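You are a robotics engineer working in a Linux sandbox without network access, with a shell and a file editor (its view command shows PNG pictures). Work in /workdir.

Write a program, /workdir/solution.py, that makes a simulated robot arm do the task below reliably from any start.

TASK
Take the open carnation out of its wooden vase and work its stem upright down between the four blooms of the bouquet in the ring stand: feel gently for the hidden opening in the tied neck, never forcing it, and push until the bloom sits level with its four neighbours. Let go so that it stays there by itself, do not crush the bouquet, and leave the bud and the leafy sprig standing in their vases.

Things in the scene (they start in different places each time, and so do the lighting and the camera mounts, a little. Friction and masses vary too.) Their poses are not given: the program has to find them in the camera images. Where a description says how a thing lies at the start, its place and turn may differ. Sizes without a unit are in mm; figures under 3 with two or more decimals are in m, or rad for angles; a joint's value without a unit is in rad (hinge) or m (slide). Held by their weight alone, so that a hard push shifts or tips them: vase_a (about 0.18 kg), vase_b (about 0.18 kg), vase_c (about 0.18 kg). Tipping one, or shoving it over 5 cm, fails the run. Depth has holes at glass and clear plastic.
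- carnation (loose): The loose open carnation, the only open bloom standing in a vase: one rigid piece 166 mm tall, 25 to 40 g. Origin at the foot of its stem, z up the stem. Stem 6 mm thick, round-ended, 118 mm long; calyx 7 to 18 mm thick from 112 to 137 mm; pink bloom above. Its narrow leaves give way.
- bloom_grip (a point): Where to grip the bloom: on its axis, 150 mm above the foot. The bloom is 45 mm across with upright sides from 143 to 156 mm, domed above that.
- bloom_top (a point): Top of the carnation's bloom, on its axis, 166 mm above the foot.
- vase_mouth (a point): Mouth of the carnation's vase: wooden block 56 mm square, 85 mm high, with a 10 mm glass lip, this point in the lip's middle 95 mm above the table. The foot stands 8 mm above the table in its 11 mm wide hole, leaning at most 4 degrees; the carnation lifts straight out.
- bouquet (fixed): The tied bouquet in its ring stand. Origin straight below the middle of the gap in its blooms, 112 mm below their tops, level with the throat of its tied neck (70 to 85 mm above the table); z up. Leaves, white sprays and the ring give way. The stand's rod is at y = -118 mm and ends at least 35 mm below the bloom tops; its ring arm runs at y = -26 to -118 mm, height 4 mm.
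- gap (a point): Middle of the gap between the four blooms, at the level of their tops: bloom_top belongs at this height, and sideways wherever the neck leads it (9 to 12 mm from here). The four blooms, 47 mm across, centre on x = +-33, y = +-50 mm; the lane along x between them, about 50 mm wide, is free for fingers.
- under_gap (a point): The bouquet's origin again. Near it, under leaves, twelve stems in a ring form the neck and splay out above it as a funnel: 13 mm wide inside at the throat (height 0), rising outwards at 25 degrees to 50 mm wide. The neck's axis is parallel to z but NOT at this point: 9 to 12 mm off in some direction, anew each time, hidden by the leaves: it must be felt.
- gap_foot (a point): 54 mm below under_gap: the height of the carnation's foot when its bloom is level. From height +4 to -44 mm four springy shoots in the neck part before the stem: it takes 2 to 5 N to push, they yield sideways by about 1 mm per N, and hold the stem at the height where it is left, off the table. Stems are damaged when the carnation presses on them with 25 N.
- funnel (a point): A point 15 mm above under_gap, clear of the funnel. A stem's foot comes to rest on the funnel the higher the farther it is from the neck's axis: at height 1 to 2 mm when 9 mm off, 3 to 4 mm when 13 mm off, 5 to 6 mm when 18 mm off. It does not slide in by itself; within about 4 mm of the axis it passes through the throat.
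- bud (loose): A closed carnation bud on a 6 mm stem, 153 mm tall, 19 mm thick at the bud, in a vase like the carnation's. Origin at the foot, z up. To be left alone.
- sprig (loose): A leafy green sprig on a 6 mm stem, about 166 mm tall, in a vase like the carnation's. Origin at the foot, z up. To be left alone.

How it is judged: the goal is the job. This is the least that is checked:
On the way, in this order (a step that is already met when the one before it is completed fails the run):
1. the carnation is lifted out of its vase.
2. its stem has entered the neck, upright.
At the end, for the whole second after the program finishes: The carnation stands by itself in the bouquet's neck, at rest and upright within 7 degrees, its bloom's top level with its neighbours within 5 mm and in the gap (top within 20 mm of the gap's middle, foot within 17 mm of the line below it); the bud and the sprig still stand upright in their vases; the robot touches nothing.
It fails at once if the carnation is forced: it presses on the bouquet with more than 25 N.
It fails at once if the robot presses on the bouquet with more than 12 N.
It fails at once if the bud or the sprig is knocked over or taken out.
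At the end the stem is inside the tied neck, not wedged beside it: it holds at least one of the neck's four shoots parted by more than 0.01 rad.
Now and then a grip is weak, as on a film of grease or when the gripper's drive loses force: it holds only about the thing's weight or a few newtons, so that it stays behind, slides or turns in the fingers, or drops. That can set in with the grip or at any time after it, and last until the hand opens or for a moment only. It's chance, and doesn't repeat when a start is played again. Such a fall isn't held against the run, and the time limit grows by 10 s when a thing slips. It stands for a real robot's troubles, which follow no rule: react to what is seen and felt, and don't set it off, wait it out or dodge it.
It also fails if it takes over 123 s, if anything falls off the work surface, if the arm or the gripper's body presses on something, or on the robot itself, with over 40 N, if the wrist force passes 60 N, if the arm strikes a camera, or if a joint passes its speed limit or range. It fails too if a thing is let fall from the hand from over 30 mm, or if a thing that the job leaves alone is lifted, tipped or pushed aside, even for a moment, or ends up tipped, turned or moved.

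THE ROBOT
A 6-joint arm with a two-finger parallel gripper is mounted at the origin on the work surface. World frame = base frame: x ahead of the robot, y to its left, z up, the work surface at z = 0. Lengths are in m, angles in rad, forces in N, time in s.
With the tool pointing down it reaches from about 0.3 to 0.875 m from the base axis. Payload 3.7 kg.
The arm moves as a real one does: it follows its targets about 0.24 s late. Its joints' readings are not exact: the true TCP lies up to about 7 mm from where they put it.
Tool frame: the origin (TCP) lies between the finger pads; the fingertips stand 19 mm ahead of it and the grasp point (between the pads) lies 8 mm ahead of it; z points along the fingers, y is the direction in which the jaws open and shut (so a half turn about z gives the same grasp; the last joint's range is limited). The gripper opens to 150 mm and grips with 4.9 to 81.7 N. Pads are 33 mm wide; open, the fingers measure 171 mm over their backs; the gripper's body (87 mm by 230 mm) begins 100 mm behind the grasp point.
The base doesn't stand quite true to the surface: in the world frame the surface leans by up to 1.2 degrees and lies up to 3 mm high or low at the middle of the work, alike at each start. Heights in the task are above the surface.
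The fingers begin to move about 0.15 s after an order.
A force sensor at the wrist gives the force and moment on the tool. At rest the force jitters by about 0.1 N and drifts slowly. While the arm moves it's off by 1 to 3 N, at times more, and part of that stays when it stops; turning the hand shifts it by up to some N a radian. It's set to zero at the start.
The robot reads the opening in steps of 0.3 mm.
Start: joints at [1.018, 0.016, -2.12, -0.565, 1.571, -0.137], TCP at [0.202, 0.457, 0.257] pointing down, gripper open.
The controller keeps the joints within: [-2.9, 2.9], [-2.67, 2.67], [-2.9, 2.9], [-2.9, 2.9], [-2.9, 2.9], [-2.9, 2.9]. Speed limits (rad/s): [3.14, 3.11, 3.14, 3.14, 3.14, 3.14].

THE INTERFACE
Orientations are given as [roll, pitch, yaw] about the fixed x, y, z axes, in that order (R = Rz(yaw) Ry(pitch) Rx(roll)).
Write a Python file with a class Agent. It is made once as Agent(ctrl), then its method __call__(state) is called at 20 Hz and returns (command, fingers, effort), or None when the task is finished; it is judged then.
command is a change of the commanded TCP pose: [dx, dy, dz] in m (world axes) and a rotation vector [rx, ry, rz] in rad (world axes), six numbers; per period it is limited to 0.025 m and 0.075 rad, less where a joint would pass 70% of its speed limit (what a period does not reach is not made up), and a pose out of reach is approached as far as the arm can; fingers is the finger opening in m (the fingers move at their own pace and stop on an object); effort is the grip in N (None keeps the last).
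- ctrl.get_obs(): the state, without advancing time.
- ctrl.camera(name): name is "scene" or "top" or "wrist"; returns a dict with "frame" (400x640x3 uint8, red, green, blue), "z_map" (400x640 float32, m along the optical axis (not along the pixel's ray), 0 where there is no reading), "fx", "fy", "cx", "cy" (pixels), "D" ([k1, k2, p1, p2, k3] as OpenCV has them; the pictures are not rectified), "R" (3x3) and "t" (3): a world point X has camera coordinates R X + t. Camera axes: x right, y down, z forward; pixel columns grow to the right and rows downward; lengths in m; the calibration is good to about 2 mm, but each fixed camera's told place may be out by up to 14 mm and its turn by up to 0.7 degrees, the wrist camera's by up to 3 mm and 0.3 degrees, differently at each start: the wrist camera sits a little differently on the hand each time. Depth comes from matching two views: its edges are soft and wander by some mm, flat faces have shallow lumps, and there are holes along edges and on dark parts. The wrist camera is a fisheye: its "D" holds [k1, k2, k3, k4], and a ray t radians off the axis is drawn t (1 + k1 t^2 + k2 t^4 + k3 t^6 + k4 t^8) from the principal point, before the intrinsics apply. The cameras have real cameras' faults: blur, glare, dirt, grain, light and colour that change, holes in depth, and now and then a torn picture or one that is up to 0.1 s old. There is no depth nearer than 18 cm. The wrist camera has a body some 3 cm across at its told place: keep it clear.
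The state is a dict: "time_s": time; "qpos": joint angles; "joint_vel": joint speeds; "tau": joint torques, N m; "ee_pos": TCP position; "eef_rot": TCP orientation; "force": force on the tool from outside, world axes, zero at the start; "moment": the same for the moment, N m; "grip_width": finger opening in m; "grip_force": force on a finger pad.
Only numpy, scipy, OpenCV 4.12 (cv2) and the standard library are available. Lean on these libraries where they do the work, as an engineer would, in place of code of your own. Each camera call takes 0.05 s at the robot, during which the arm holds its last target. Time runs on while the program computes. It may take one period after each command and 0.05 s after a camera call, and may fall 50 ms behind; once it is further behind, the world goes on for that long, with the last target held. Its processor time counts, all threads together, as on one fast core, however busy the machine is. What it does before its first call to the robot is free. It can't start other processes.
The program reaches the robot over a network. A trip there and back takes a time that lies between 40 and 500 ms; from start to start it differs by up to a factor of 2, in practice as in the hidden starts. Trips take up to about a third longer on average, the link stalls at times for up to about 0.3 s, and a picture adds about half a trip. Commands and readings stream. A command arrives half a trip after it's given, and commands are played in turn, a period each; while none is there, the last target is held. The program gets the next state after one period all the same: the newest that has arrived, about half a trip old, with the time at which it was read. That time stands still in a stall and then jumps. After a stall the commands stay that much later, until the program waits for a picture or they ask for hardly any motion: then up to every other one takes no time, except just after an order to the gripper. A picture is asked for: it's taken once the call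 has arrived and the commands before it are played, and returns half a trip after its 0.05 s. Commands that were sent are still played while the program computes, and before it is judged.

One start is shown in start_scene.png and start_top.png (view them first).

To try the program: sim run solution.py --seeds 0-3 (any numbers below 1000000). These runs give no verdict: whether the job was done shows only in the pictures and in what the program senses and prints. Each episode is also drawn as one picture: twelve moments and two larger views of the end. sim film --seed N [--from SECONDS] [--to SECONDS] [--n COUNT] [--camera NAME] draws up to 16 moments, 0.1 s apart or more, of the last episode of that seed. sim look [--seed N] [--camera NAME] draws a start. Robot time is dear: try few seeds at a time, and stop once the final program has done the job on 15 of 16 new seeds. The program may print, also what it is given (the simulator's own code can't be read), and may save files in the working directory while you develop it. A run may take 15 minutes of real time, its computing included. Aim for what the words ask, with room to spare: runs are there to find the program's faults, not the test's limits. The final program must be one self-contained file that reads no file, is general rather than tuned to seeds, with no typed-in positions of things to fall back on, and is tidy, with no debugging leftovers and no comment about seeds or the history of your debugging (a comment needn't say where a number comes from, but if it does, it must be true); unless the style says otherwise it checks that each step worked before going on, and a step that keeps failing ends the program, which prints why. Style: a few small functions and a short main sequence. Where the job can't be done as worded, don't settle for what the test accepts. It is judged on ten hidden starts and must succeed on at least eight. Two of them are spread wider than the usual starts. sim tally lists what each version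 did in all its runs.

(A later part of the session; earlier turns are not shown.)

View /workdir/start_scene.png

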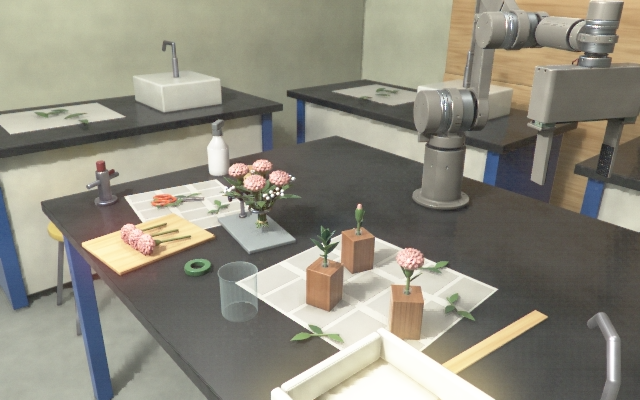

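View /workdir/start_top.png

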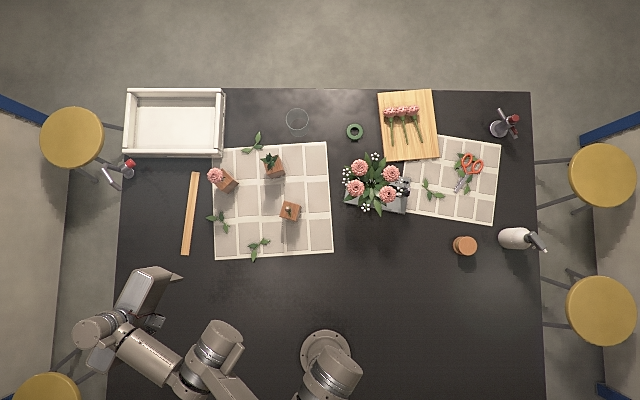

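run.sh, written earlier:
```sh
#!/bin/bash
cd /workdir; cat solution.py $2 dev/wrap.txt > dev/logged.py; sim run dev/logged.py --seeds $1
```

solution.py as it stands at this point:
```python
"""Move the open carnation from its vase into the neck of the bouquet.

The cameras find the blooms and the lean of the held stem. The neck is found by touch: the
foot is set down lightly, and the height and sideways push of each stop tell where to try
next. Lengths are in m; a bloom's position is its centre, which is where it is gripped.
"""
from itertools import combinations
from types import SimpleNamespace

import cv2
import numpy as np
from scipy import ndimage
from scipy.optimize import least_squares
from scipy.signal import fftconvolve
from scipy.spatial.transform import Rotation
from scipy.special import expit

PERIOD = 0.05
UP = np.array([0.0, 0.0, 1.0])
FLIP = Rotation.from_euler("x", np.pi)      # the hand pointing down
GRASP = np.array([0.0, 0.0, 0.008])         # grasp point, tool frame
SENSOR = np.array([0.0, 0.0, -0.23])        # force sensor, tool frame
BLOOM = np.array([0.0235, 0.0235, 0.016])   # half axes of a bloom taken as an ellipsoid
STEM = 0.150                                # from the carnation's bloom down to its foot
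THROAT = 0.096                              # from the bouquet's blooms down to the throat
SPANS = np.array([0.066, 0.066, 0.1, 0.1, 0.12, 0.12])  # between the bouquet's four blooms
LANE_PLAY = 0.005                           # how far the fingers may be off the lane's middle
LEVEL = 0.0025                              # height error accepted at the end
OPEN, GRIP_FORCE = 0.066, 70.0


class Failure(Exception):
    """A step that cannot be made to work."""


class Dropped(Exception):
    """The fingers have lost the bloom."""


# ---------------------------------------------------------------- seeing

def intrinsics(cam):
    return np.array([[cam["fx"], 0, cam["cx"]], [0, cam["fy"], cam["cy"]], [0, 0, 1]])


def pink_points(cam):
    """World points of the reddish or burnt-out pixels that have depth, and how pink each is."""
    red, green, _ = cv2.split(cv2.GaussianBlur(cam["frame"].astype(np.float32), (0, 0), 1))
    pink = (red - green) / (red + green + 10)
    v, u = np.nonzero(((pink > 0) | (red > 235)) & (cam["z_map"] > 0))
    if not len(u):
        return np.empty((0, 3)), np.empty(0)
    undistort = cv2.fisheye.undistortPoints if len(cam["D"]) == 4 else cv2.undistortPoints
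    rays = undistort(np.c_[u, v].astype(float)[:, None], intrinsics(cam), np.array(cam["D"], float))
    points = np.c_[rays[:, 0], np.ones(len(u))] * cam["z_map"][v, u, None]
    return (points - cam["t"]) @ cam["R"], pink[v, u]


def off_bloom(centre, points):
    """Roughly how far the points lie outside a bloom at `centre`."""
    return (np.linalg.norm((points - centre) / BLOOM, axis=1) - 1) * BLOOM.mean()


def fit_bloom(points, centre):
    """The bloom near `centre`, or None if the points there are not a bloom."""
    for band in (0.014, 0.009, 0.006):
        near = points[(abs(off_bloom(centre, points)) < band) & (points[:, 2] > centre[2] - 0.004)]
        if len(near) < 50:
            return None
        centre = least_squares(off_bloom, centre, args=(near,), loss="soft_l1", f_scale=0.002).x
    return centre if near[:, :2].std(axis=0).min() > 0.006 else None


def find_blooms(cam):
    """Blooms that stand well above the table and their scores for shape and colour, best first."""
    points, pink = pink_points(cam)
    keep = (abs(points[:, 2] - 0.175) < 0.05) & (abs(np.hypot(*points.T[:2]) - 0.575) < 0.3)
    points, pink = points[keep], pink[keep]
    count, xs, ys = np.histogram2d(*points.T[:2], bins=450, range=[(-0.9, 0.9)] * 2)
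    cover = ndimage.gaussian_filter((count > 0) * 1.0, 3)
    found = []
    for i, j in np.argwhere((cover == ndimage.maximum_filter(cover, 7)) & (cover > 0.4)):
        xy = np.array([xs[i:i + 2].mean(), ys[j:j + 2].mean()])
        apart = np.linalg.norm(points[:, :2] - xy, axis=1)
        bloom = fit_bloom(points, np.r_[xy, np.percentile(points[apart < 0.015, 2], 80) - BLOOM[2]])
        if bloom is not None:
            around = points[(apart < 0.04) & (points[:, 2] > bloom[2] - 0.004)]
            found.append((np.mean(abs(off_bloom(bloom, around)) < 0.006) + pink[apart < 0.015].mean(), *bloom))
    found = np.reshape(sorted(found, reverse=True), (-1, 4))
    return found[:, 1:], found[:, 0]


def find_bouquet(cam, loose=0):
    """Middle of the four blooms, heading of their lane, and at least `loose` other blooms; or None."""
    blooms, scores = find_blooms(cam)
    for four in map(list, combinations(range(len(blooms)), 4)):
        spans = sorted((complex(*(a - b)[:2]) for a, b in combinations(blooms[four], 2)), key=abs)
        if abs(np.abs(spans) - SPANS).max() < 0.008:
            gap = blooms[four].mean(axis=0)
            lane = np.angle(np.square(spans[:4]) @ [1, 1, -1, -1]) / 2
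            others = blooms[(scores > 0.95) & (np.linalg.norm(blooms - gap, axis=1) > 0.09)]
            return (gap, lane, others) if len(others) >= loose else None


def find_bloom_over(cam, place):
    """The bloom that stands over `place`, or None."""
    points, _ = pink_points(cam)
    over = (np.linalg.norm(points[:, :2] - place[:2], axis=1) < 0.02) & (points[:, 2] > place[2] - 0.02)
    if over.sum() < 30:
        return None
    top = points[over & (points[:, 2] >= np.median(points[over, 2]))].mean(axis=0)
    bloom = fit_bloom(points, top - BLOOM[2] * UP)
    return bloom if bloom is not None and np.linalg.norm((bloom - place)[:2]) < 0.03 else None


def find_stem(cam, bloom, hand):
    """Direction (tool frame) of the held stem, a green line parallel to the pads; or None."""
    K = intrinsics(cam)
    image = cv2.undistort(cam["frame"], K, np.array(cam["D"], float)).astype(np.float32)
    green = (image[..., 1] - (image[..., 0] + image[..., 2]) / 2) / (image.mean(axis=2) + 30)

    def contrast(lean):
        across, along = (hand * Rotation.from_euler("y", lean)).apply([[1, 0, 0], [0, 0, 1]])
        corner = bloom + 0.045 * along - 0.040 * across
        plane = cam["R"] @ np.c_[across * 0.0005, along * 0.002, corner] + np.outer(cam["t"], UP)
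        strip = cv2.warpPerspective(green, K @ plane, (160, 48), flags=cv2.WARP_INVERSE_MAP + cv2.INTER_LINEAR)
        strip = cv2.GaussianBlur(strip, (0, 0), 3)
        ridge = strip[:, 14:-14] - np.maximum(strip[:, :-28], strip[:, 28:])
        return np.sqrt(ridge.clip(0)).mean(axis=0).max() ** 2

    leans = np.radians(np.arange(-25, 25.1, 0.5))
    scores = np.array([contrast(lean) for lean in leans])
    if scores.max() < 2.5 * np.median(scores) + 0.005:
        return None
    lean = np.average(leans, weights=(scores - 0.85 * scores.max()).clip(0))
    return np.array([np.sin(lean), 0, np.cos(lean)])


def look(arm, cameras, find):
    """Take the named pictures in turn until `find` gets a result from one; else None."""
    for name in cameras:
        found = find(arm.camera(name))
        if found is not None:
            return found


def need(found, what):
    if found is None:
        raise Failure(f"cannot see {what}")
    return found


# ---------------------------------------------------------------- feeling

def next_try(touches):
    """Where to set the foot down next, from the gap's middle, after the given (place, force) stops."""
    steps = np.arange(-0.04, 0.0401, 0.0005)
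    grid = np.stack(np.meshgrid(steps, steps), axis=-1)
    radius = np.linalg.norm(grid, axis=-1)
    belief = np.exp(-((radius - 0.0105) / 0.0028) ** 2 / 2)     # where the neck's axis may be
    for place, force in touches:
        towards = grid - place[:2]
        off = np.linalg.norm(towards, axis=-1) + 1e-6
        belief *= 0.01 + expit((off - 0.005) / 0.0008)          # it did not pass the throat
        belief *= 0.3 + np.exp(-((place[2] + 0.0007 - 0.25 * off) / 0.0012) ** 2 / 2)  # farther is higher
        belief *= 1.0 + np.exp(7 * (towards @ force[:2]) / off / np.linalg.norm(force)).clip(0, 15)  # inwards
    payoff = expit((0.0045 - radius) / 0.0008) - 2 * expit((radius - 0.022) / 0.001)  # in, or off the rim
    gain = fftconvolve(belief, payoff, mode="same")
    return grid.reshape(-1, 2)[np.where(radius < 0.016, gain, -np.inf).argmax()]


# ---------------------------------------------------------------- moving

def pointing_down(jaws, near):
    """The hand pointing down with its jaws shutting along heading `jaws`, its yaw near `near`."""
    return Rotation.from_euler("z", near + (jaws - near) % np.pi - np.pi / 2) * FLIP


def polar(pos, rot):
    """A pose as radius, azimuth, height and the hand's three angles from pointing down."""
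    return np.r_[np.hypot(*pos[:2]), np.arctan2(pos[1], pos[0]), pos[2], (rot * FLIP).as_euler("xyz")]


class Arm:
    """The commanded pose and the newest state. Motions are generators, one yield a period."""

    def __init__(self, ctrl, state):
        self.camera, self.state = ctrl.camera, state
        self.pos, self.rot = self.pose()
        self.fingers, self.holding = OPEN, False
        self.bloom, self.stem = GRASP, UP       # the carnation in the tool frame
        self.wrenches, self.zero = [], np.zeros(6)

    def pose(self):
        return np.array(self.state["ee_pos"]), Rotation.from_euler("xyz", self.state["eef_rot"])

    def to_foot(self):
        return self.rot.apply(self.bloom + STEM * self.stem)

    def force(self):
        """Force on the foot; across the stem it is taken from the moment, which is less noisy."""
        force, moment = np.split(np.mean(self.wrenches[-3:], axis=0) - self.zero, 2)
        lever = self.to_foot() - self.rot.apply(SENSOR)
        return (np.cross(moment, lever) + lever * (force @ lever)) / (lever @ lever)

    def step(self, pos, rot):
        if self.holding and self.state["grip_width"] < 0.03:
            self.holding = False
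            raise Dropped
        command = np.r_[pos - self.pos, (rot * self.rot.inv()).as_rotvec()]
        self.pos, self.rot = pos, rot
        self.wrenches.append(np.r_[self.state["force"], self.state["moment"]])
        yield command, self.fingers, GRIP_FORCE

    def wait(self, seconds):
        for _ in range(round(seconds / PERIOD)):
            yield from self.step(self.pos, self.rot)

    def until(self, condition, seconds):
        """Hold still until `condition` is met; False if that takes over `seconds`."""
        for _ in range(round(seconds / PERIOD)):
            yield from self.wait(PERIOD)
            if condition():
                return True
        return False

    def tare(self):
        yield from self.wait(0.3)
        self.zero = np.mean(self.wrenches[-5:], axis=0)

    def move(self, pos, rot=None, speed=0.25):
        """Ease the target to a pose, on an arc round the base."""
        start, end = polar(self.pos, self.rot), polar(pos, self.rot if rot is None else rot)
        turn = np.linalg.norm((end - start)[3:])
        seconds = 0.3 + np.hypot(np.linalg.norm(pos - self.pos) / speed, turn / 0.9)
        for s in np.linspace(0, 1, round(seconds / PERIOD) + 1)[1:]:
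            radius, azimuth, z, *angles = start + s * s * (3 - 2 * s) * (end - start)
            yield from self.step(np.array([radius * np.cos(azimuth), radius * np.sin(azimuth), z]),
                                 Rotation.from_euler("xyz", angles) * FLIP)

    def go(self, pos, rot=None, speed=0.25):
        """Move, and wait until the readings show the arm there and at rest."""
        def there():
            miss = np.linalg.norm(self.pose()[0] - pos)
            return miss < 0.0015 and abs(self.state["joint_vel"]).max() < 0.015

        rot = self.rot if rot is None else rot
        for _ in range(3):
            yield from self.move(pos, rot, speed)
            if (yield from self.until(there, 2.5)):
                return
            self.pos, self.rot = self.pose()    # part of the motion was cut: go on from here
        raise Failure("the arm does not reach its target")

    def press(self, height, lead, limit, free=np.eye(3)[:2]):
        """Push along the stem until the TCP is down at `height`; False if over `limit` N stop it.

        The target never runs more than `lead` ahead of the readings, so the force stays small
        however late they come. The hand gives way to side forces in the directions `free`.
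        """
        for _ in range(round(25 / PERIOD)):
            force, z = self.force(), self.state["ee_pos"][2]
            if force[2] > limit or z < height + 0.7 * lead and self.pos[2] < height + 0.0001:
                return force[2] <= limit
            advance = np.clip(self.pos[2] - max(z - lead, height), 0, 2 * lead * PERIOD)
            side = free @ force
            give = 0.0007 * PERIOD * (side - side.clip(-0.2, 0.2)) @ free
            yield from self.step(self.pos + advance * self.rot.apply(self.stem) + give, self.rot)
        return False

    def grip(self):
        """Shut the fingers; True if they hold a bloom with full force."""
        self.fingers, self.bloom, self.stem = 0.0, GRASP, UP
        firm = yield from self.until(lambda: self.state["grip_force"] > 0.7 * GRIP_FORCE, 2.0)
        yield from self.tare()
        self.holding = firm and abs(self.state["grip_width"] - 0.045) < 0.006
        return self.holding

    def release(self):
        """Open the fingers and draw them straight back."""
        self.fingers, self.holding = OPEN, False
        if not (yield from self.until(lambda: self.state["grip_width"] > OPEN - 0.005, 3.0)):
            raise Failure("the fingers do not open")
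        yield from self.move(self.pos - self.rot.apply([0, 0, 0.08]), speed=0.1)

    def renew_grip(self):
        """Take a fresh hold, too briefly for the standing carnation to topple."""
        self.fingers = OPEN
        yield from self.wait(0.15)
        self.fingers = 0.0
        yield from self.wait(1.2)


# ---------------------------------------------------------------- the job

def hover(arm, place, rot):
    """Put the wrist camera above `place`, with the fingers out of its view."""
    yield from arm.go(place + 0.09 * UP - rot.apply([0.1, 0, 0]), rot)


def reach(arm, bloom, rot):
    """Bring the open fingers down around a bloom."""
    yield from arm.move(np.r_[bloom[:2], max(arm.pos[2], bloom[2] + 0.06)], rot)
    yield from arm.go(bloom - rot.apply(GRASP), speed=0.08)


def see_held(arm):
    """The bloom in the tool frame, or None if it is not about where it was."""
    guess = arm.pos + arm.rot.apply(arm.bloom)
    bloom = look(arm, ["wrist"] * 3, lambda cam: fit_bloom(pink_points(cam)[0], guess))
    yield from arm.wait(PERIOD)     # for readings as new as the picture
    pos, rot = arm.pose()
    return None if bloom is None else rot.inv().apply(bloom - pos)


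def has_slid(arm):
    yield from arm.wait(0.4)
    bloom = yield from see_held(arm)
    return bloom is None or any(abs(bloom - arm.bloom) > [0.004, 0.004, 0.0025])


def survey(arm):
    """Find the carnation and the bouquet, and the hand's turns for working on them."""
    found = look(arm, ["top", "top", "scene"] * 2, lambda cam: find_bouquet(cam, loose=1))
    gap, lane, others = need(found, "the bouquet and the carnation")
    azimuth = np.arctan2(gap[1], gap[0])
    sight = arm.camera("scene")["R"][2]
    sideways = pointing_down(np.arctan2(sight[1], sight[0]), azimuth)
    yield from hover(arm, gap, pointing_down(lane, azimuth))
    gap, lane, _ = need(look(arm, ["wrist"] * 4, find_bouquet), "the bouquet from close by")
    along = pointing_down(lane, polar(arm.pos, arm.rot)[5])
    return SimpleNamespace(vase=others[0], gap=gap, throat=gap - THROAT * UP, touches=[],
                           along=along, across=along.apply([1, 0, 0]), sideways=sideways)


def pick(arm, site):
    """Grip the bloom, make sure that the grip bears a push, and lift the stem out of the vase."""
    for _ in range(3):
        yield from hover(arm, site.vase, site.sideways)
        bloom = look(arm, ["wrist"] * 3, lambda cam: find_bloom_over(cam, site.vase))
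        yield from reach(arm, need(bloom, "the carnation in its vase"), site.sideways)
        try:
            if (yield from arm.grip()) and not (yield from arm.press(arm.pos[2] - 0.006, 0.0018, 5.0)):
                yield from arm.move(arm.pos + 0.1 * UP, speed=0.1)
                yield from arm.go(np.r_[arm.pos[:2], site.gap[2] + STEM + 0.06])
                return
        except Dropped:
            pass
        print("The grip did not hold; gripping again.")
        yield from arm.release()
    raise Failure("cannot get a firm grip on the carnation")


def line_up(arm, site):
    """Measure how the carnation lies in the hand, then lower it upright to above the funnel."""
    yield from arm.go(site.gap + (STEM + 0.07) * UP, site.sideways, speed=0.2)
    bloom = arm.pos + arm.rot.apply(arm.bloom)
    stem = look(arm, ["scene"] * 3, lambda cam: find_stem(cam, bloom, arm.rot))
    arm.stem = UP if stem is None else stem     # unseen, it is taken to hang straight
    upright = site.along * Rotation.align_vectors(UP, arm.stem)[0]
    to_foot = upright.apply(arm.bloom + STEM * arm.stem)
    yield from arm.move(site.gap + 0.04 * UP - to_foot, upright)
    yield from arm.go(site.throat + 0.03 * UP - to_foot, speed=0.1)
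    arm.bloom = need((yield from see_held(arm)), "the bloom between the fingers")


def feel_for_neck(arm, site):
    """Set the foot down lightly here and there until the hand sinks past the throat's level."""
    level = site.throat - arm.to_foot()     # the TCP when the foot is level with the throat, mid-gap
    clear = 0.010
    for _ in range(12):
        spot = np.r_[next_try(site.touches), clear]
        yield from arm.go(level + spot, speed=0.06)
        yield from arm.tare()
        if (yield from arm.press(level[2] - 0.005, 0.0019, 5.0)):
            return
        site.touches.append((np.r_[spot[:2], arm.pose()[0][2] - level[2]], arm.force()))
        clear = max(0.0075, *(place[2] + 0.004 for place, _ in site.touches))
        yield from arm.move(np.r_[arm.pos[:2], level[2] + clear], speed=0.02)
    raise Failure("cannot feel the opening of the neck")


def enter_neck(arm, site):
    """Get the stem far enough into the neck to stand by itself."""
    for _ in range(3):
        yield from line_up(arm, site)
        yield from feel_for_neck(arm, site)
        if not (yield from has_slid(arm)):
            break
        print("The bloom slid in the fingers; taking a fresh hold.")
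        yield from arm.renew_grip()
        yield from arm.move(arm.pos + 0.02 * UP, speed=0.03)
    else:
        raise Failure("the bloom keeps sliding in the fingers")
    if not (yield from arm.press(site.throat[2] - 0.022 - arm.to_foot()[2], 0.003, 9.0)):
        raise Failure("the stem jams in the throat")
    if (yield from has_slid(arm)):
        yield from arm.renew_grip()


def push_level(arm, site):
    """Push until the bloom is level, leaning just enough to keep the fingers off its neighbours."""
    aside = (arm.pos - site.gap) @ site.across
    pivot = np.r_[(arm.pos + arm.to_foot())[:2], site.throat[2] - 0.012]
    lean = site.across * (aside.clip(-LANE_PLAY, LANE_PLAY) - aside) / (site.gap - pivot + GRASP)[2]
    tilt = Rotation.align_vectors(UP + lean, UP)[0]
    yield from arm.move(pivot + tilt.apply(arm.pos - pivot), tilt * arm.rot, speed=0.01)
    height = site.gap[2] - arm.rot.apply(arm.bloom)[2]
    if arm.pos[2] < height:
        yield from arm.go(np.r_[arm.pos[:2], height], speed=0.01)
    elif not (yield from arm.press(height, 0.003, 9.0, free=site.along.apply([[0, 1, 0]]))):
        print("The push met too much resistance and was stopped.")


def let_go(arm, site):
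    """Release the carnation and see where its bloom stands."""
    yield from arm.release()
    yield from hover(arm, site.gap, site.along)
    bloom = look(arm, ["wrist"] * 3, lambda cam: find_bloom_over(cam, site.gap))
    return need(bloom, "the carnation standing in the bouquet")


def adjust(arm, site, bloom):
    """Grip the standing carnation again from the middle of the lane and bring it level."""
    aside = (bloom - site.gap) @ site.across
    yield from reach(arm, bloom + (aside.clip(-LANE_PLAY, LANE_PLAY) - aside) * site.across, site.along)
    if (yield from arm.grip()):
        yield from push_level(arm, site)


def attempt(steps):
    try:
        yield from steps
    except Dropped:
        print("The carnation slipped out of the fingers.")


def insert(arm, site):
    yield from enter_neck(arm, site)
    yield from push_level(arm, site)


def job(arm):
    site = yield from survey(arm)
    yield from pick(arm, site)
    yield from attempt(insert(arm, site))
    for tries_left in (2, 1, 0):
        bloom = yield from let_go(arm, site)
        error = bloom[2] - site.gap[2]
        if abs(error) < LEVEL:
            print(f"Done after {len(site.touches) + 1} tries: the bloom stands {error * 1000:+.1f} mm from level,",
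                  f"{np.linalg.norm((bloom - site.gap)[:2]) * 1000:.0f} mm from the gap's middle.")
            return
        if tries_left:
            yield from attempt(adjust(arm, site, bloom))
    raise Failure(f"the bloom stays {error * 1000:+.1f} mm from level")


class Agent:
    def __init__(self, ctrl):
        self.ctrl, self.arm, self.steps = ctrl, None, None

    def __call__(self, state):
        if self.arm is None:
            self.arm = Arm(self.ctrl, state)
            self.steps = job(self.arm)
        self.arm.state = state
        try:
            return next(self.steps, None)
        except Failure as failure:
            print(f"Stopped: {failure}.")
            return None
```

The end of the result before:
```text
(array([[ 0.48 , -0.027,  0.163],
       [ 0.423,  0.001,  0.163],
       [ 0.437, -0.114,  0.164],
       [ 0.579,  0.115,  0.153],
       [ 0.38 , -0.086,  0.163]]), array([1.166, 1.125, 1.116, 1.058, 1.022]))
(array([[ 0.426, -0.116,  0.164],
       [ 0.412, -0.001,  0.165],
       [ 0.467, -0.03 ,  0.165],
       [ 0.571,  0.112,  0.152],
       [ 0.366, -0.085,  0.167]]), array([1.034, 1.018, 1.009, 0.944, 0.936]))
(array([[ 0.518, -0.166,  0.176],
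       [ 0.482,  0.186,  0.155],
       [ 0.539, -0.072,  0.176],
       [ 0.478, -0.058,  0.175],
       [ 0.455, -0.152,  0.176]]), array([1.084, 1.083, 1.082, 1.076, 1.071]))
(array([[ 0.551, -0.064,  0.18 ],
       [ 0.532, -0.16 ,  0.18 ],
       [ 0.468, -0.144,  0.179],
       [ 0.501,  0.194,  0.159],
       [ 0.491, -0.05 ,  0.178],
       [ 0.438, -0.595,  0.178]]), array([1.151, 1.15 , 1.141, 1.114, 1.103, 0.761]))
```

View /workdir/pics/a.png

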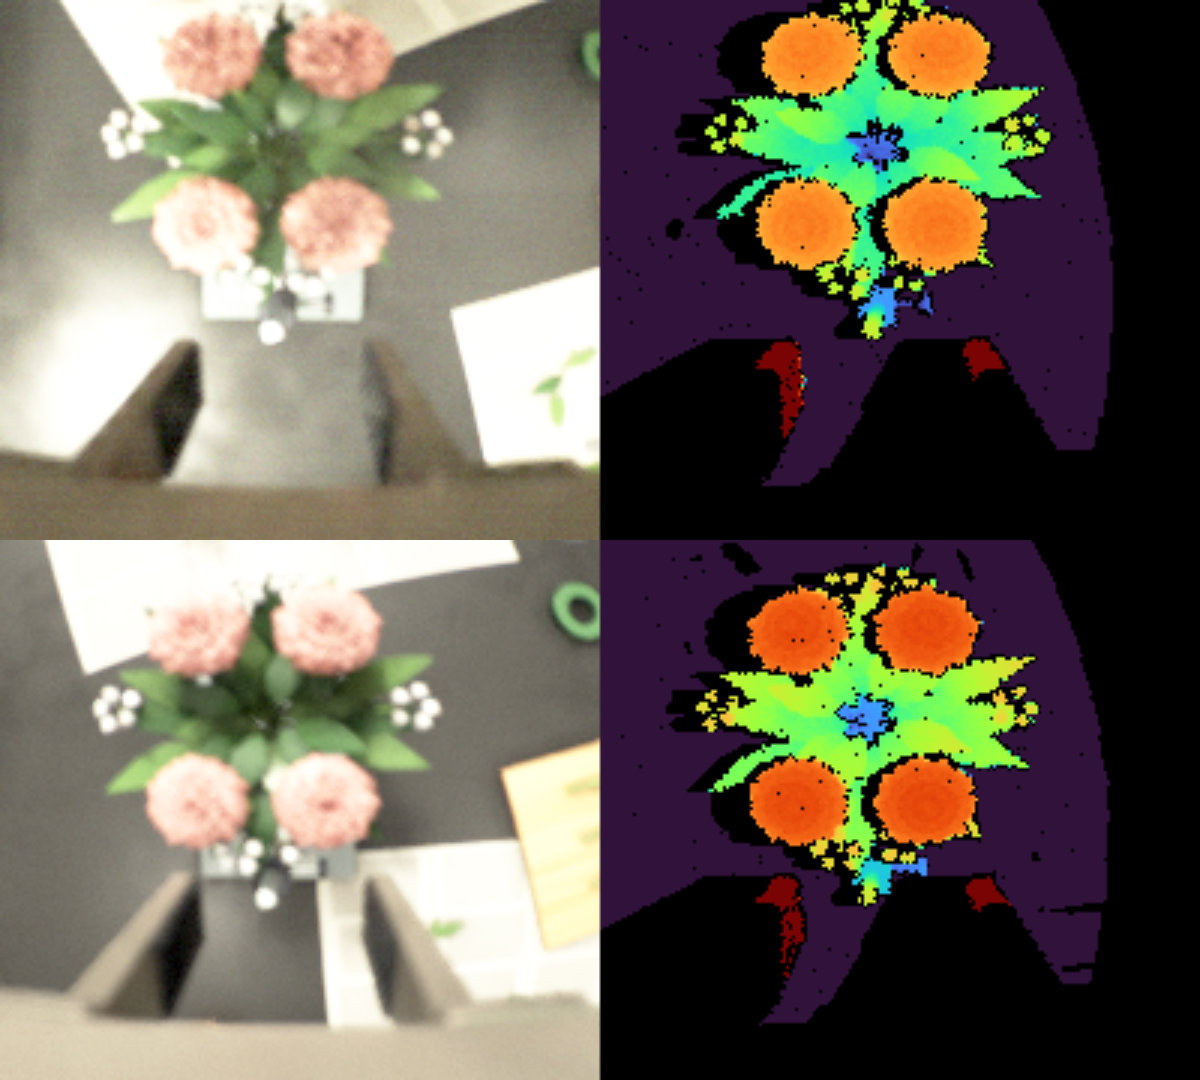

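```bash
cd /workdir; python3 - <<'E'
s=open('/workdir/solution.py').read()
def rep(a,b):
    global s
    assert s.count(a)==1,a
    s=s.replace(a,b)
rep("red > 235","red > 225"); rep("scores > 0.95","scores > 0.92")
a=s.index("    def press(self"); b=s.index("    def grip(self")
s=s[:a]+'''    def press(self, height, lead, limit, free=np.eye(3)[:2]):
        """Push along the stem until the TCP is down at `height`; False on a stall or at `limit` N.

        The target never runs more than `lead` ahead of the readings, so the force stays small
        however late they come. The hand gives way to side forces in the directions `free`.
        """
        trail = deque([np.inf], maxlen=round(2.0 / PERIOD))
        while True:
            force, z = self.force(), self.state["ee_pos"][2]
            if force[2] > limit or trail[0] - z < 0.0003:
                return False
            if self.pos[2] < height + 0.0001 and z < height + 0.7 * lead:
                return True
            trail.append(z)
            advance = np.clip(self.pos[2] - max(z - lead, height), 0, 2 * lead * PERIOD)
            side = free @ force
            give = 0.0007 * PERIOD * (side - side.clip(-0.2, 0.2)) @ free
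            yield from self.step(self.pos + advance * self.rot.apply(self.stem) + give, self.rot)

'''+s[b:]
rep("from itertools","from collections import deque\nfrom itertools")
a=s.index("def attempt"); b=s.index("class Agent")
s=s[:a]+'''def attempt(*steps):
    """Run steps in turn, up to the moment the carnation is lost from the hand."""
    try:
        for step in steps:
            yield from step
    except Dropped:
        print("The carnation slipped out of the fingers.")


def job(arm):
    site = yield from survey(arm)
    yield from pick(arm, site)
    yield from attempt(enter_neck(arm, site), push_level(arm, site))
    for retries in (2, 1, 0):
        bloom = yield from let_go(arm, site)
        x, y, z = (bloom - site.gap) * 1000
        result = f"the bloom stands {z:+.1f} mm from level, {np.hypot(x, y):.0f} mm from the gap's middle"
        if abs(z) < LEVEL * 1000:
            print(f"Done: {result} (neck found at try {len(site.touches) + 1}).")
            return
        if not retries:
            raise Failure(result)
        print(f"Adjusting: {result}.")
        yield from attempt(adjust(arm, site, bloom))


'''+s[b:]
open('/workdir/solution.py','w').write(s)
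E
cat solution.py; awk 'length>110' solution.py
```

```bash
cd /workdir; sleep 2; dev/run.sh 14-17 dev/trace.txt
```

```text
"""Move the open carnation from its vase into the neck of the bouquet.

The cameras find the blooms and the lean of the held stem. The neck is found by touch: the
foot is set down lightly, and the height and sideways push of each stop tell where to try
next. Lengths are in m; a bloom's position is its centre, which is where it is gripped.
"""
from collections import deque
from itertools import combinations
from types import SimpleNamespace

import cv2
import numpy as np
from scipy import ndimage
from scipy.optimize import least_squares
from scipy.signal import fftconvolve
from scipy.spatial.transform import Rotation
from scipy.special import expit

PERIOD = 0.05
UP = np.array([0.0, 0.0, 1.0])
FLIP = Rotation.from_euler("x", np.pi)      # the hand pointing down
GRASP = np.array([0.0, 0.0, 0.008])         # grasp point, tool frame
SENSOR = np.array([0.0, 0.0, -0.23])        # force sensor, tool frame
BLOOM = np.array([0.0235, 0.0235, 0.016])   # half axes of a bloom taken as an ellipsoid
STEM = 0.150                                # from the carnation's bloom down to its foot
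THROAT = 0.096                              # from the bouquet's blooms down to the throat
SPANS = np.array([0.066, 0.066, 0.1, 0.1, 0.12, 0.12])  # between the bouquet's four blooms
LANE_PLAY = 0.005                           # how far the fingers may be off the lane's middle
LEVEL = 0.0025                              # height error accepted at the end
OPEN, GRIP_FORCE = 0.066, 70.0


class Failure(Exception):
    """A step that cannot be made to work."""


class Dropped(Exception):
    """The fingers have lost the bloom."""


# ---------------------------------------------------------------- seeing

def intrinsics(cam):
    return np.array([[cam["fx"], 0, cam["cx"]], [0, cam["fy"], cam["cy"]], [0, 0, 1]])


def pink_points(cam):
    """World points of the reddish or burnt-out pixels that have depth, and how pink each is."""
    red, green, _ = cv2.split(cv2.GaussianBlur(cam["frame"].astype(np.float32), (0, 0), 1))
    pink = (red - green) / (red + green + 10)
    v, u = np.nonzero(((pink > 0) | (red > 225)) & (cam["z_map"] > 0))
    if not len(u):
        return np.empty((0, 3)), np.empty(0)
    undistort = cv2.fisheye.undistortPoints if len(cam["D"]) == 4 else cv2.undistortPoints
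    rays = undistort(np.c_[u, v].astype(float)[:, None], intrinsics(cam), np.array(cam["D"], float))
    points = np.c_[rays[:, 0], np.ones(len(u))] * cam["z_map"][v, u, None]
    return (points - cam["t"]) @ cam["R"], pink[v, u]


def off_bloom(centre, points):
    """Roughly how far the points lie outside a bloom at `centre`."""
    return (np.linalg.norm((points - centre) / BLOOM, axis=1) - 1) * BLOOM.mean()


def fit_bloom(points, centre):
    """The bloom near `centre`, or None if the points there are not a bloom."""
    for band in (0.014, 0.009, 0.006):
        near = points[(abs(off_bloom(centre, points)) < band) & (points[:, 2] > centre[2] - 0.004)]
        if len(near) < 50:
            return None
        centre = least_squares(off_bloom, centre, args=(near,), loss="soft_l1", f_scale=0.002).x
    return centre if near[:, :2].std(axis=0).min() > 0.006 else None


def find_blooms(cam):
    """Blooms that stand well above the table and their scores for shape and colour, best first."""
    points, pink = pink_points(cam)
    keep = (abs(points[:, 2] - 0.175) < 0.05) & (abs(np.hypot(*points.T[:2]) - 0.575) < 0.3)
    points, pink = points[keep], pink[keep]
    count, xs, ys = np.histogram2d(*points.T[:2], bins=450, range=[(-0.9, 0.9)] * 2)
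    cover = ndimage.gaussian_filter((count > 0) * 1.0, 3)
    found = []
    for i, j in np.argwhere((cover == ndimage.maximum_filter(cover, 7)) & (cover > 0.4)):
        xy = np.array([xs[i:i + 2].mean(), ys[j:j + 2].mean()])
        apart = np.linalg.norm(points[:, :2] - xy, axis=1)
        bloom = fit_bloom(points, np.r_[xy, np.percentile(points[apart < 0.015, 2], 80) - BLOOM[2]])
        if bloom is not None:
            around = points[(apart < 0.04) & (points[:, 2] > bloom[2] - 0.004)]
            found.append((np.mean(abs(off_bloom(bloom, around)) < 0.006) + pink[apart < 0.015].mean(), *bloom))
    found = np.reshape(sorted(found, reverse=True), (-1, 4))
    return found[:, 1:], found[:, 0]


def find_bouquet(cam, loose=0):
    """Middle of the four blooms, heading of their lane, and at least `loose` other blooms; or None."""
    blooms, scores = find_blooms(cam)
    for four in map(list, combinations(range(len(blooms)), 4)):
        spans = sorted((complex(*(a - b)[:2]) for a, b in combinations(blooms[four], 2)), key=abs)
        if abs(np.abs(spans) - SPANS).max() < 0.008:
            gap = blooms[four].mean(axis=0)
            lane = np.angle(np.square(spans[:4]) @ [1, 1, -1, -1]) / 2
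            others = blooms[(scores > 0.92) & (np.linalg.norm(blooms - gap, axis=1) > 0.09)]
            return (gap, lane, others) if len(others) >= loose else None


def find_bloom_over(cam, place):
    """The bloom that stands over `place`, or None."""
    points, _ = pink_points(cam)
    over = (np.linalg.norm(points[:, :2] - place[:2], axis=1) < 0.02) & (points[:, 2] > place[2] - 0.02)
    if over.sum() < 30:
        return None
    top = points[over & (points[:, 2] >= np.median(points[over, 2]))].mean(axis=0)
    bloom = fit_bloom(points, top - BLOOM[2] * UP)
    return bloom if bloom is not None and np.linalg.norm((bloom - place)[:2]) < 0.03 else None


def find_stem(cam, bloom, hand):
    """Direction (tool frame) of the held stem, a green line parallel to the pads; or None."""
    K = intrinsics(cam)
    image = cv2.undistort(cam["frame"], K, np.array(cam["D"], float)).astype(np.float32)
    green = (image[..., 1] - (image[..., 0] + image[..., 2]) / 2) / (image.mean(axis=2) + 30)

    def contrast(lean):
        across, along = (hand * Rotation.from_euler("y", lean)).apply([[1, 0, 0], [0, 0, 1]])
        corner = bloom + 0.045 * along - 0.040 * across
        plane = cam["R"] @ np.c_[across * 0.0005, along * 0.002, corner] + np.outer(cam["t"], UP)
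        strip = cv2.warpPerspective(green, K @ plane, (160, 48), flags=cv2.WARP_INVERSE_MAP + cv2.INTER_LINEAR)
        strip = cv2.GaussianBlur(strip, (0, 0), 3)
        ridge = strip[:, 14:-14] - np.maximum(strip[:, :-28], strip[:, 28:])
        return np.sqrt(ridge.clip(0)).mean(axis=0).max() ** 2

    leans = np.radians(np.arange(-25, 25.1, 0.5))
    scores = np.array([contrast(lean) for lean in leans])
    if scores.max() < 2.5 * np.median(scores) + 0.005:
        return None
    lean = np.average(leans, weights=(scores - 0.85 * scores.max()).clip(0))
    return np.array([np.sin(lean), 0, np.cos(lean)])


def look(arm, cameras, find):
    """Take the named pictures in turn until `find` gets a result from one; else None."""
    for name in cameras:
        found = find(arm.camera(name))
        if found is not None:
            return found


def need(found, what):
    if found is None:
        raise Failure(f"cannot see {what}")
    return found


# ---------------------------------------------------------------- feeling

def next_try(touches):
    """Where to set the foot down next, from the gap's middle, after the given (place, force) stops."""
    steps = np.arange(-0.04, 0.0401, 0.0005)
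    grid = np.stack(np.meshgrid(steps, steps), axis=-1)
    radius = np.linalg.norm(grid, axis=-1)
    belief = np.exp(-((radius - 0.0105) / 0.0028) ** 2 / 2)     # where the neck's axis may be
    for place, force in touches:
        towards = grid - place[:2]
        off = np.linalg.norm(towards, axis=-1) + 1e-6
        belief *= 0.01 + expit((off - 0.005) / 0.0008)          # it did not pass the throat
        belief *= 0.3 + np.exp(-((place[2] + 0.0007 - 0.25 * off) / 0.0012) ** 2 / 2)  # farther is higher
        belief *= 1.0 + np.exp(7 * (towards @ force[:2]) / off / np.linalg.norm(force)).clip(0, 15)  # inwards
    payoff = expit((0.0045 - radius) / 0.0008) - 2 * expit((radius - 0.022) / 0.001)  # in, or off the rim
    gain = fftconvolve(belief, payoff, mode="same")
    return grid.reshape(-1, 2)[np.where(radius < 0.016, gain, -np.inf).argmax()]


# ---------------------------------------------------------------- moving

def pointing_down(jaws, near):
    """The hand pointing down with its jaws shutting along heading `jaws`, its yaw near `near`."""
    return Rotation.from_euler("z", near + (jaws - near) % np.pi - np.pi / 2) * FLIP


def polar(pos, rot):
    """A pose as radius, azimuth, height and the hand's three angles from pointing down."""
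    return np.r_[np.hypot(*pos[:2]), np.arctan2(pos[1], pos[0]), pos[2], (rot * FLIP).as_euler("xyz")]


class Arm:
    """The commanded pose and the newest state. Motions are generators, one yield a period."""

    def __init__(self, ctrl, state):
        self.camera, self.state = ctrl.camera, state
        self.pos, self.rot = self.pose()
        self.fingers, self.holding = OPEN, False
        self.bloom, self.stem = GRASP, UP       # the carnation in the tool frame
        self.wrenches, self.zero = [], np.zeros(6)

    def pose(self):
        return np.array(self.state["ee_pos"]), Rotation.from_euler("xyz", self.state["eef_rot"])

    def to_foot(self):
        return self.rot.apply(self.bloom + STEM * self.stem)

    def force(self):
        """Force on the foot; across the stem it is taken from the moment, which is less noisy."""
        force, moment = np.split(np.mean(self.wrenches[-3:], axis=0) - self.zero, 2)
        lever = self.to_foot() - self.rot.apply(SENSOR)
        return (np.cross(moment, lever) + lever * (force @ lever)) / (lever @ lever)

    def step(self, pos, rot):
        if self.holding and self.state["grip_width"] < 0.03:
            self.holding = False
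            raise Dropped
        command = np.r_[pos - self.pos, (rot * self.rot.inv()).as_rotvec()]
        self.pos, self.rot = pos, rot
        self.wrenches.append(np.r_[self.state["force"], self.state["moment"]])
        yield command, self.fingers, GRIP_FORCE

    def wait(self, seconds):
        for _ in range(round(seconds / PERIOD)):
            yield from self.step(self.pos, self.rot)

    def until(self, condition, seconds):
        """Hold still until `condition` is met; False if that takes over `seconds`."""
        for _ in range(round(seconds / PERIOD)):
            yield from self.wait(PERIOD)
            if condition():
                return True
        return False

    def tare(self):
        yield from self.wait(0.3)
        self.zero = np.mean(self.wrenches[-5:], axis=0)

    def move(self, pos, rot=None, speed=0.25):
        """Ease the target to a pose, on an arc round the base."""
        start, end = polar(self.pos, self.rot), polar(pos, self.rot if rot is None else rot)
        turn = np.linalg.norm((end - start)[3:])
        seconds = 0.3 + np.hypot(np.linalg.norm(pos - self.pos) / speed, turn / 0.9)
        for s in np.linspace(0, 1, round(seconds / PERIOD) + 1)[1:]:
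            radius, azimuth, z, *angles = start + s * s * (3 - 2 * s) * (end - start)
            yield from self.step(np.array([radius * np.cos(azimuth), radius * np.sin(azimuth), z]),
                                 Rotation.from_euler("xyz", angles) * FLIP)

    def go(self, pos, rot=None, speed=0.25):
        """Move, and wait until the readings show the arm there and at rest."""
        def there():
            miss = np.linalg.norm(self.pose()[0] - pos)
            return miss < 0.0015 and abs(self.state["joint_vel"]).max() < 0.015

        rot = self.rot if rot is None else rot
        for _ in range(3):
            yield from self.move(pos, rot, speed)
            if (yield from self.until(there, 2.5)):
                return
            self.pos, self.rot = self.pose()    # part of the motion was cut: go on from here
        raise Failure("the arm does not reach its target")

    def press(self, height, lead, limit, free=np.eye(3)[:2]):
        """Push along the stem until the TCP is down at `height`; False on a stall or at `limit` N.

        The target never runs more than `lead` ahead of the readings, so the force stays small
        however late they come. The hand gives way to side forces in the directions `free`.
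        """
        trail = deque([np.inf], maxlen=round(2.0 / PERIOD))
        while True:
            force, z = self.force(), self.state["ee_pos"][2]
            if force[2] > limit or trail[0] - z < 0.0003:
                return False
            if self.pos[2] < height + 0.0001 and z < height + 0.7 * lead:
                return True
            trail.append(z)
            advance = np.clip(self.pos[2] - max(z - lead, height), 0, 2 * lead * PERIOD)
            side = free @ force
            give = 0.0007 * PERIOD * (side - side.clip(-0.2, 0.2)) @ free
            yield from self.step(self.pos + advance * self.rot.apply(self.stem) + give, self.rot)

    def grip(self):
        """Shut the fingers; True if they hold a bloom with full force."""
        self.fingers, self.bloom, self.stem = 0.0, GRASP, UP
        firm = yield from self.until(lambda: self.state["grip_force"] > 0.7 * GRIP_FORCE, 2.0)
        yield from self.tare()
        self.holding = firm and abs(self.state["grip_width"] - 0.045) < 0.006
        return self.holding

    def release(self):
        """Open the fingers and draw them straight back."""
        self.fingers, self.holding = OPEN, False
        if not (yield from self.until(lambda: self.state["grip_width"] > OPEN - 0.005, 3.0)):
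            raise Failure("the fingers do not open")
        yield from self.move(self.pos - self.rot.apply([0, 0, 0.08]), speed=0.1)

    def renew_grip(self):
        """Take a fresh hold, too briefly for the standing carnation to topple."""
        self.fingers = OPEN
        yield from self.wait(0.15)
        self.fingers = 0.0
        yield from self.wait(1.2)


# ---------------------------------------------------------------- the job

def hover(arm, place, rot):
    """Put the wrist camera above `place`, with the fingers out of its view."""
    yield from arm.go(place + 0.09 * UP - rot.apply([0.1, 0, 0]), rot)


def reach(arm, bloom, rot):
    """Bring the open fingers down around a bloom."""
    yield from arm.move(np.r_[bloom[:2], max(arm.pos[2], bloom[2] + 0.06)], rot)
    yield from arm.go(bloom - rot.apply(GRASP), speed=0.08)


def see_held(arm):
    """The bloom in the tool frame, or None if it is not about where it was."""
    guess = arm.pos + arm.rot.apply(arm.bloom)
    bloom = look(arm, ["wrist"] * 3, lambda cam: fit_bloom(pink_points(cam)[0], guess))
    yield from arm.wait(PERIOD)     # for readings as new as the picture
    pos, rot = arm.pose()
    return None if bloom is None else rot.inv().apply(bloom - pos)


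def has_slid(arm):
    yield from arm.wait(0.4)
    bloom = yield from see_held(arm)
    return bloom is None or any(abs(bloom - arm.bloom) > [0.004, 0.004, 0.0025])


def survey(arm):
    """Find the carnation and the bouquet, and the hand's turns for working on them."""
    found = look(arm, ["top", "top", "scene"] * 2, lambda cam: find_bouquet(cam, loose=1))
    gap, lane, others = need(found, "the bouquet and the carnation")
    azimuth = np.arctan2(gap[1], gap[0])
    sight = arm.camera("scene")["R"][2]
    sideways = pointing_down(np.arctan2(sight[1], sight[0]), azimuth)
    yield from hover(arm, gap, pointing_down(lane, azimuth))
    gap, lane, _ = need(look(arm, ["wrist"] * 4, find_bouquet), "the bouquet from close by")
    along = pointing_down(lane, polar(arm.pos, arm.rot)[5])
    return SimpleNamespace(vase=others[0], gap=gap, throat=gap - THROAT * UP, touches=[],
                           along=along, across=along.apply([1, 0, 0]), sideways=sideways)


def pick(arm, site):
    """Grip the bloom, make sure that the grip bears a push, and lift the stem out of the vase."""
    for _ in range(3):
        yield from hover(arm, site.vase, site.sideways)
        bloom = look(arm, ["wrist"] * 3, lambda cam: find_bloom_over(cam, site.vase))
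        yield from reach(arm, need(bloom, "the carnation in its vase"), site.sideways)
        try:
            if (yield from arm.grip()) and not (yield from arm.press(arm.pos[2] - 0.006, 0.0018, 5.0)):
                yield from arm.move(arm.pos + 0.1 * UP, speed=0.1)
                yield from arm.go(np.r_[arm.pos[:2], site.gap[2] + STEM + 0.06])
                return
        except Dropped:
            pass
        print("The grip did not hold; gripping again.")
        yield from arm.release()
    raise Failure("cannot get a firm grip on the carnation")


def line_up(arm, site):
    """Measure how the carnation lies in the hand, then lower it upright to above the funnel."""
    yield from arm.go(site.gap + (STEM + 0.07) * UP, site.sideways, speed=0.2)
    bloom = arm.pos + arm.rot.apply(arm.bloom)
    stem = look(arm, ["scene"] * 3, lambda cam: find_stem(cam, bloom, arm.rot))
    arm.stem = UP if stem is None else stem     # unseen, it is taken to hang straight
    upright = site.along * Rotation.align_vectors(UP, arm.stem)[0]
    to_foot = upright.apply(arm.bloom + STEM * arm.stem)
    yield from arm.move(site.gap + 0.04 * UP - to_foot, upright)
    yield from arm.go(site.throat + 0.03 * UP - to_foot, speed=0.1)
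    arm.bloom = need((yield from see_held(arm)), "the bloom between the fingers")


def feel_for_neck(arm, site):
    """Set the foot down lightly here and there until the hand sinks past the throat's level."""
    level = site.throat - arm.to_foot()     # the TCP when the foot is level with the throat, mid-gap
    clear = 0.010
    for _ in range(12):
        spot = np.r_[next_try(site.touches), clear]
        yield from arm.go(level + spot, speed=0.06)
        yield from arm.tare()
        if (yield from arm.press(level[2] - 0.005, 0.0019, 5.0)):
            return
        site.touches.append((np.r_[spot[:2], arm.pose()[0][2] - level[2]], arm.force()))
        clear = max(0.0075, *(place[2] + 0.004 for place, _ in site.touches))
        yield from arm.move(np.r_[arm.pos[:2], level[2] + clear], speed=0.02)
    raise Failure("cannot feel the opening of the neck")


def enter_neck(arm, site):
    """Get the stem far enough into the neck to stand by itself."""
    for _ in range(3):
        yield from line_up(arm, site)
        yield from feel_for_neck(arm, site)
        if not (yield from has_slid(arm)):
            break
        print("The bloom slid in the fingers; taking a fresh hold.")
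        yield from arm.renew_grip()
        yield from arm.move(arm.pos + 0.02 * UP, speed=0.03)
    else:
        raise Failure("the bloom keeps sliding in the fingers")
    if not (yield from arm.press(site.throat[2] - 0.022 - arm.to_foot()[2], 0.003, 9.0)):
        raise Failure("the stem jams in the throat")
    if (yield from has_slid(arm)):
        yield from arm.renew_grip()


def push_level(arm, site):
    """Push until the bloom is level, leaning just enough to keep the fingers off its neighbours."""
    aside = (arm.pos - site.gap) @ site.across
    pivot = np.r_[(arm.pos + arm.to_foot())[:2], site.throat[2] - 0.012]
    lean = site.across * (aside.clip(-LANE_PLAY, LANE_PLAY) - aside) / (site.gap - pivot + GRASP)[2]
    tilt = Rotation.align_vectors(UP + lean, UP)[0]
    yield from arm.move(pivot + tilt.apply(arm.pos - pivot), tilt * arm.rot, speed=0.01)
    height = site.gap[2] - arm.rot.apply(arm.bloom)[2]
    if arm.pos[2] < height:
        yield from arm.go(np.r_[arm.pos[:2], height], speed=0.01)
    elif not (yield from arm.press(height, 0.003, 9.0, free=site.along.apply([[0, 1, 0]]))):
        print("The push met too much resistance and was stopped.")


def let_go(arm, site):
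    """Release the carnation and see where its bloom stands."""
    yield from arm.release()
    yield from hover(arm, site.gap, site.along)
    bloom = look(arm, ["wrist"] * 3, lambda cam: find_bloom_over(cam, site.gap))
    return need(bloom, "the carnation standing in the bouquet")


def adjust(arm, site, bloom):
    """Grip the standing carnation again from the middle of the lane and bring it level."""
    aside = (bloom - site.gap) @ site.across
    yield from reach(arm, bloom + (aside.clip(-LANE_PLAY, LANE_PLAY) - aside) * site.across, site.along)
    if (yield from arm.grip()):
        yield from push_level(arm, site)


def attempt(*steps):
    """Run steps in turn, up to the moment the carnation is lost from the hand."""
    try:
        for step in steps:
            yield from step
    except Dropped:
        print("The carnation slipped out of the fingers.")


def job(arm):
    site = yield from survey(arm)
    yield from pick(arm, site)
    yield from attempt(enter_neck(arm, site), push_level(arm, site))
    for retries in (2, 1, 0):
        bloom = yield from let_go(arm, site)
        x, y, z = (bloom - site.gap) * 1000
        result = f"the bloom stands {z:+.1f} mm from level, {np.hypot(x, y):.0f} mm from the gap's middle"
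        if abs(z) < LEVEL * 1000:
            print(f"Done: {result} (neck found at try {len(site.touches) + 1}).")
            return
        if not retries:
            raise Failure(result)
        print(f"Adjusting: {result}.")
        yield from attempt(adjust(arm, site, bloom))


class Agent:
    def __init__(self, ctrl):
        self.ctrl, self.arm, self.steps = ctrl, None, None

    def __call__(self, state):
        if self.arm is None:
            self.arm = Arm(self.ctrl, state)
            self.steps = job(self.arm)
        self.arm.state = state
        try:
            return next(self.steps, None)
        except Failure as failure:
            print(f"Stopped: {failure}.")
            return None
            found.append((np.mean(abs(off_bloom(bloom, around)) < 0.006) + pink[apart < 0.015].mean(), *bloom))
        strip = cv2.warpPerspective(green, K @ plane, (160, 48), flags=cv2.WARP_INVERSE_MAP + cv2.INTER_LINEAR)
```

```text
seed 14: ran (57.61 s)
  peaks (forces smoothed over 0.04 s; joint_speed as a share of its limit): {'wrist_N': 7.57, 'joint_speed': 0.24}
  printed:
    /workdir/data/r18410_19312.pkl
       6.0 survey ([583.0, -185.2, 176.8], [478.8, 248.6, 146.7], -69.0)
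      18.6 pick 
            held [ 0.2 -0.  -0.4]
      26.5 line_up ([0.2, -0.0, 7.6], 0.66)
      35.3 feel_for_neck ([], 'IN', ([6.6, 1.7, -3.7], [-2.5, 1.4, 1.1]))
            held [-0.4  0.   0.3]
            held [-0.1  0.1  0.1]
      42.5 enter_neck ([2.6, 4.8, -21.6], [-0.6, 0.8, 0.5])
      51.9 push_level (([2.3, 4.7, -52.1], [-0.6, 1.2, 0.5]), 'aside', -3.6)
      55.4 let_go [3.1, 5.1, -0.6]
    Done: the bloom stands -0.6 mm from level, 6 mm from the gap's middle (neck found at try 1).
seed 15: ran (60.44 s, 0.08 s of it while the program computed)
  peaks (forces smoothed over 0.04 s; joint_speed as a share of its limit): {'wrist_N': 8.83, 'joint_speed': 0.41}
  printed:
    /workdir/data/r18410_19314.pkl
       5.4 survey ([630.9, -50.3, 176.6], [477.9, 253.9, 154.6], 64.0)
      19.6 pick 
            held [ 0.7 -3.  -0.6]
      28.7 line_up ([0.7, -3.0, 7.4], 0.92)
      37.6 feel_for_neck ([], 'IN', ([5.1, -0.8, -3.7], [-3.3, -0.9, 1.3]))
            held [-0.2 -0.   0.2]
            held [-0.2 -0.2  0. ]
      45.1 enter_neck ([1.3, -4.3, -21.7], [-0.8, -0.8, 0.4])
      54.6 push_level (([1.5, -4.3, -51.9], [-0.8, -1.7, 0.9]), 'aside', -4.0)
      58.2 let_go [2.1, -4.6, -0.1]
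    Done: the bloom stands -0.1 mm from level, 5 mm from the gap's middle (neck found at try 1).
seed 16: ran (76.15 s, 0.09 s of it while the program computed)
  peaks (forces smoothed over 0.04 s; joint_speed as a share of its limit): {'wrist_N': 10.69, 'joint_speed': 0.32}
  printed:
    /workdir/data/r18411_19313.pkl
       6.5 survey ([557.7, -177.7, 179.4], [559.0, 153.8, 150.7], -98.0)
    The grip did not hold; gripping again.
      30.6 pick 
            held [ 0.9 -1.6 -0.4]
      38.7 line_up ([0.9, -1.6, 7.6], 0.32)
      53.6 feel_for_neck ([([5.5, 0.0, 3.7], [-2.2, 0.4, 5.5])], 'IN', ([-9.4, 2.1, -3.8], [0.5, 0.1, 0.7]))
            held [-0.1  0.1  0. ]
            held [-0.1  0.1 -0. ]
      60.8 enter_neck ([-9.2, 2.6, -21.7], [0.3, 0.3, 0.4])
      70.3 push_level (([-8.5, 2.4, -52.0], [0.4, 0.4, 0.4]), 'aside', -1.8)
      73.9 let_go [-8.1, 3.0, -0.8]
    Done: the bloom stands -0.8 mm from level, 9 mm from the gap's middle (neck found at try 2).
seed 17: ran (56.4 s, 0.08 s of it while the program computed)
  peaks (forces smoothed over 0.04 s; joint_speed as a share of its limit): {'wrist_N': 7.94, 'joint_speed': 0.31}
  printed:
    /workdir/data/r18411_19315.pkl
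       6.4 survey ([585.0, -208.1, 173.6], [459.7, 148.9, 150.1], -97.0)
      18.6 pick 
            held [ 0.8 -1.  -0.3]
      26.4 line_up ([0.8, -1.0, 7.7], 0.84)
      35.1 feel_for_neck ([], 'IN', ([6.7, 1.5, -3.7], [5.4, -0.0, 2.1]))
            held [-0.3  0.5  0.6]
            held [-0.3  0.1  0. ]
      42.0 enter_neck ([11.1, 2.3, -21.7], [0.9, 0.3, 0.9])
      50.9 push_level (([12.4, 2.2, -52.1], [0.2, 0.1, 0.7]), 'aside', -4.3)
      54.3 let_go [16.7, 3.7, -0.5]
    Done: the bloom stands -0.5 mm from level, 17 mm from the gap's middle (neck found at try 1).
seed 14 drawn, picture: /workdir/pics/film_25_14.png
seed 15 drawn, picture: /workdir/pics/film_25_15.png
seed 16 drawn, picture: /workdir/pics/film_25_16.png
seed 17 drawn, picture: /workdir/pics/film_25_17.png
4 run
```

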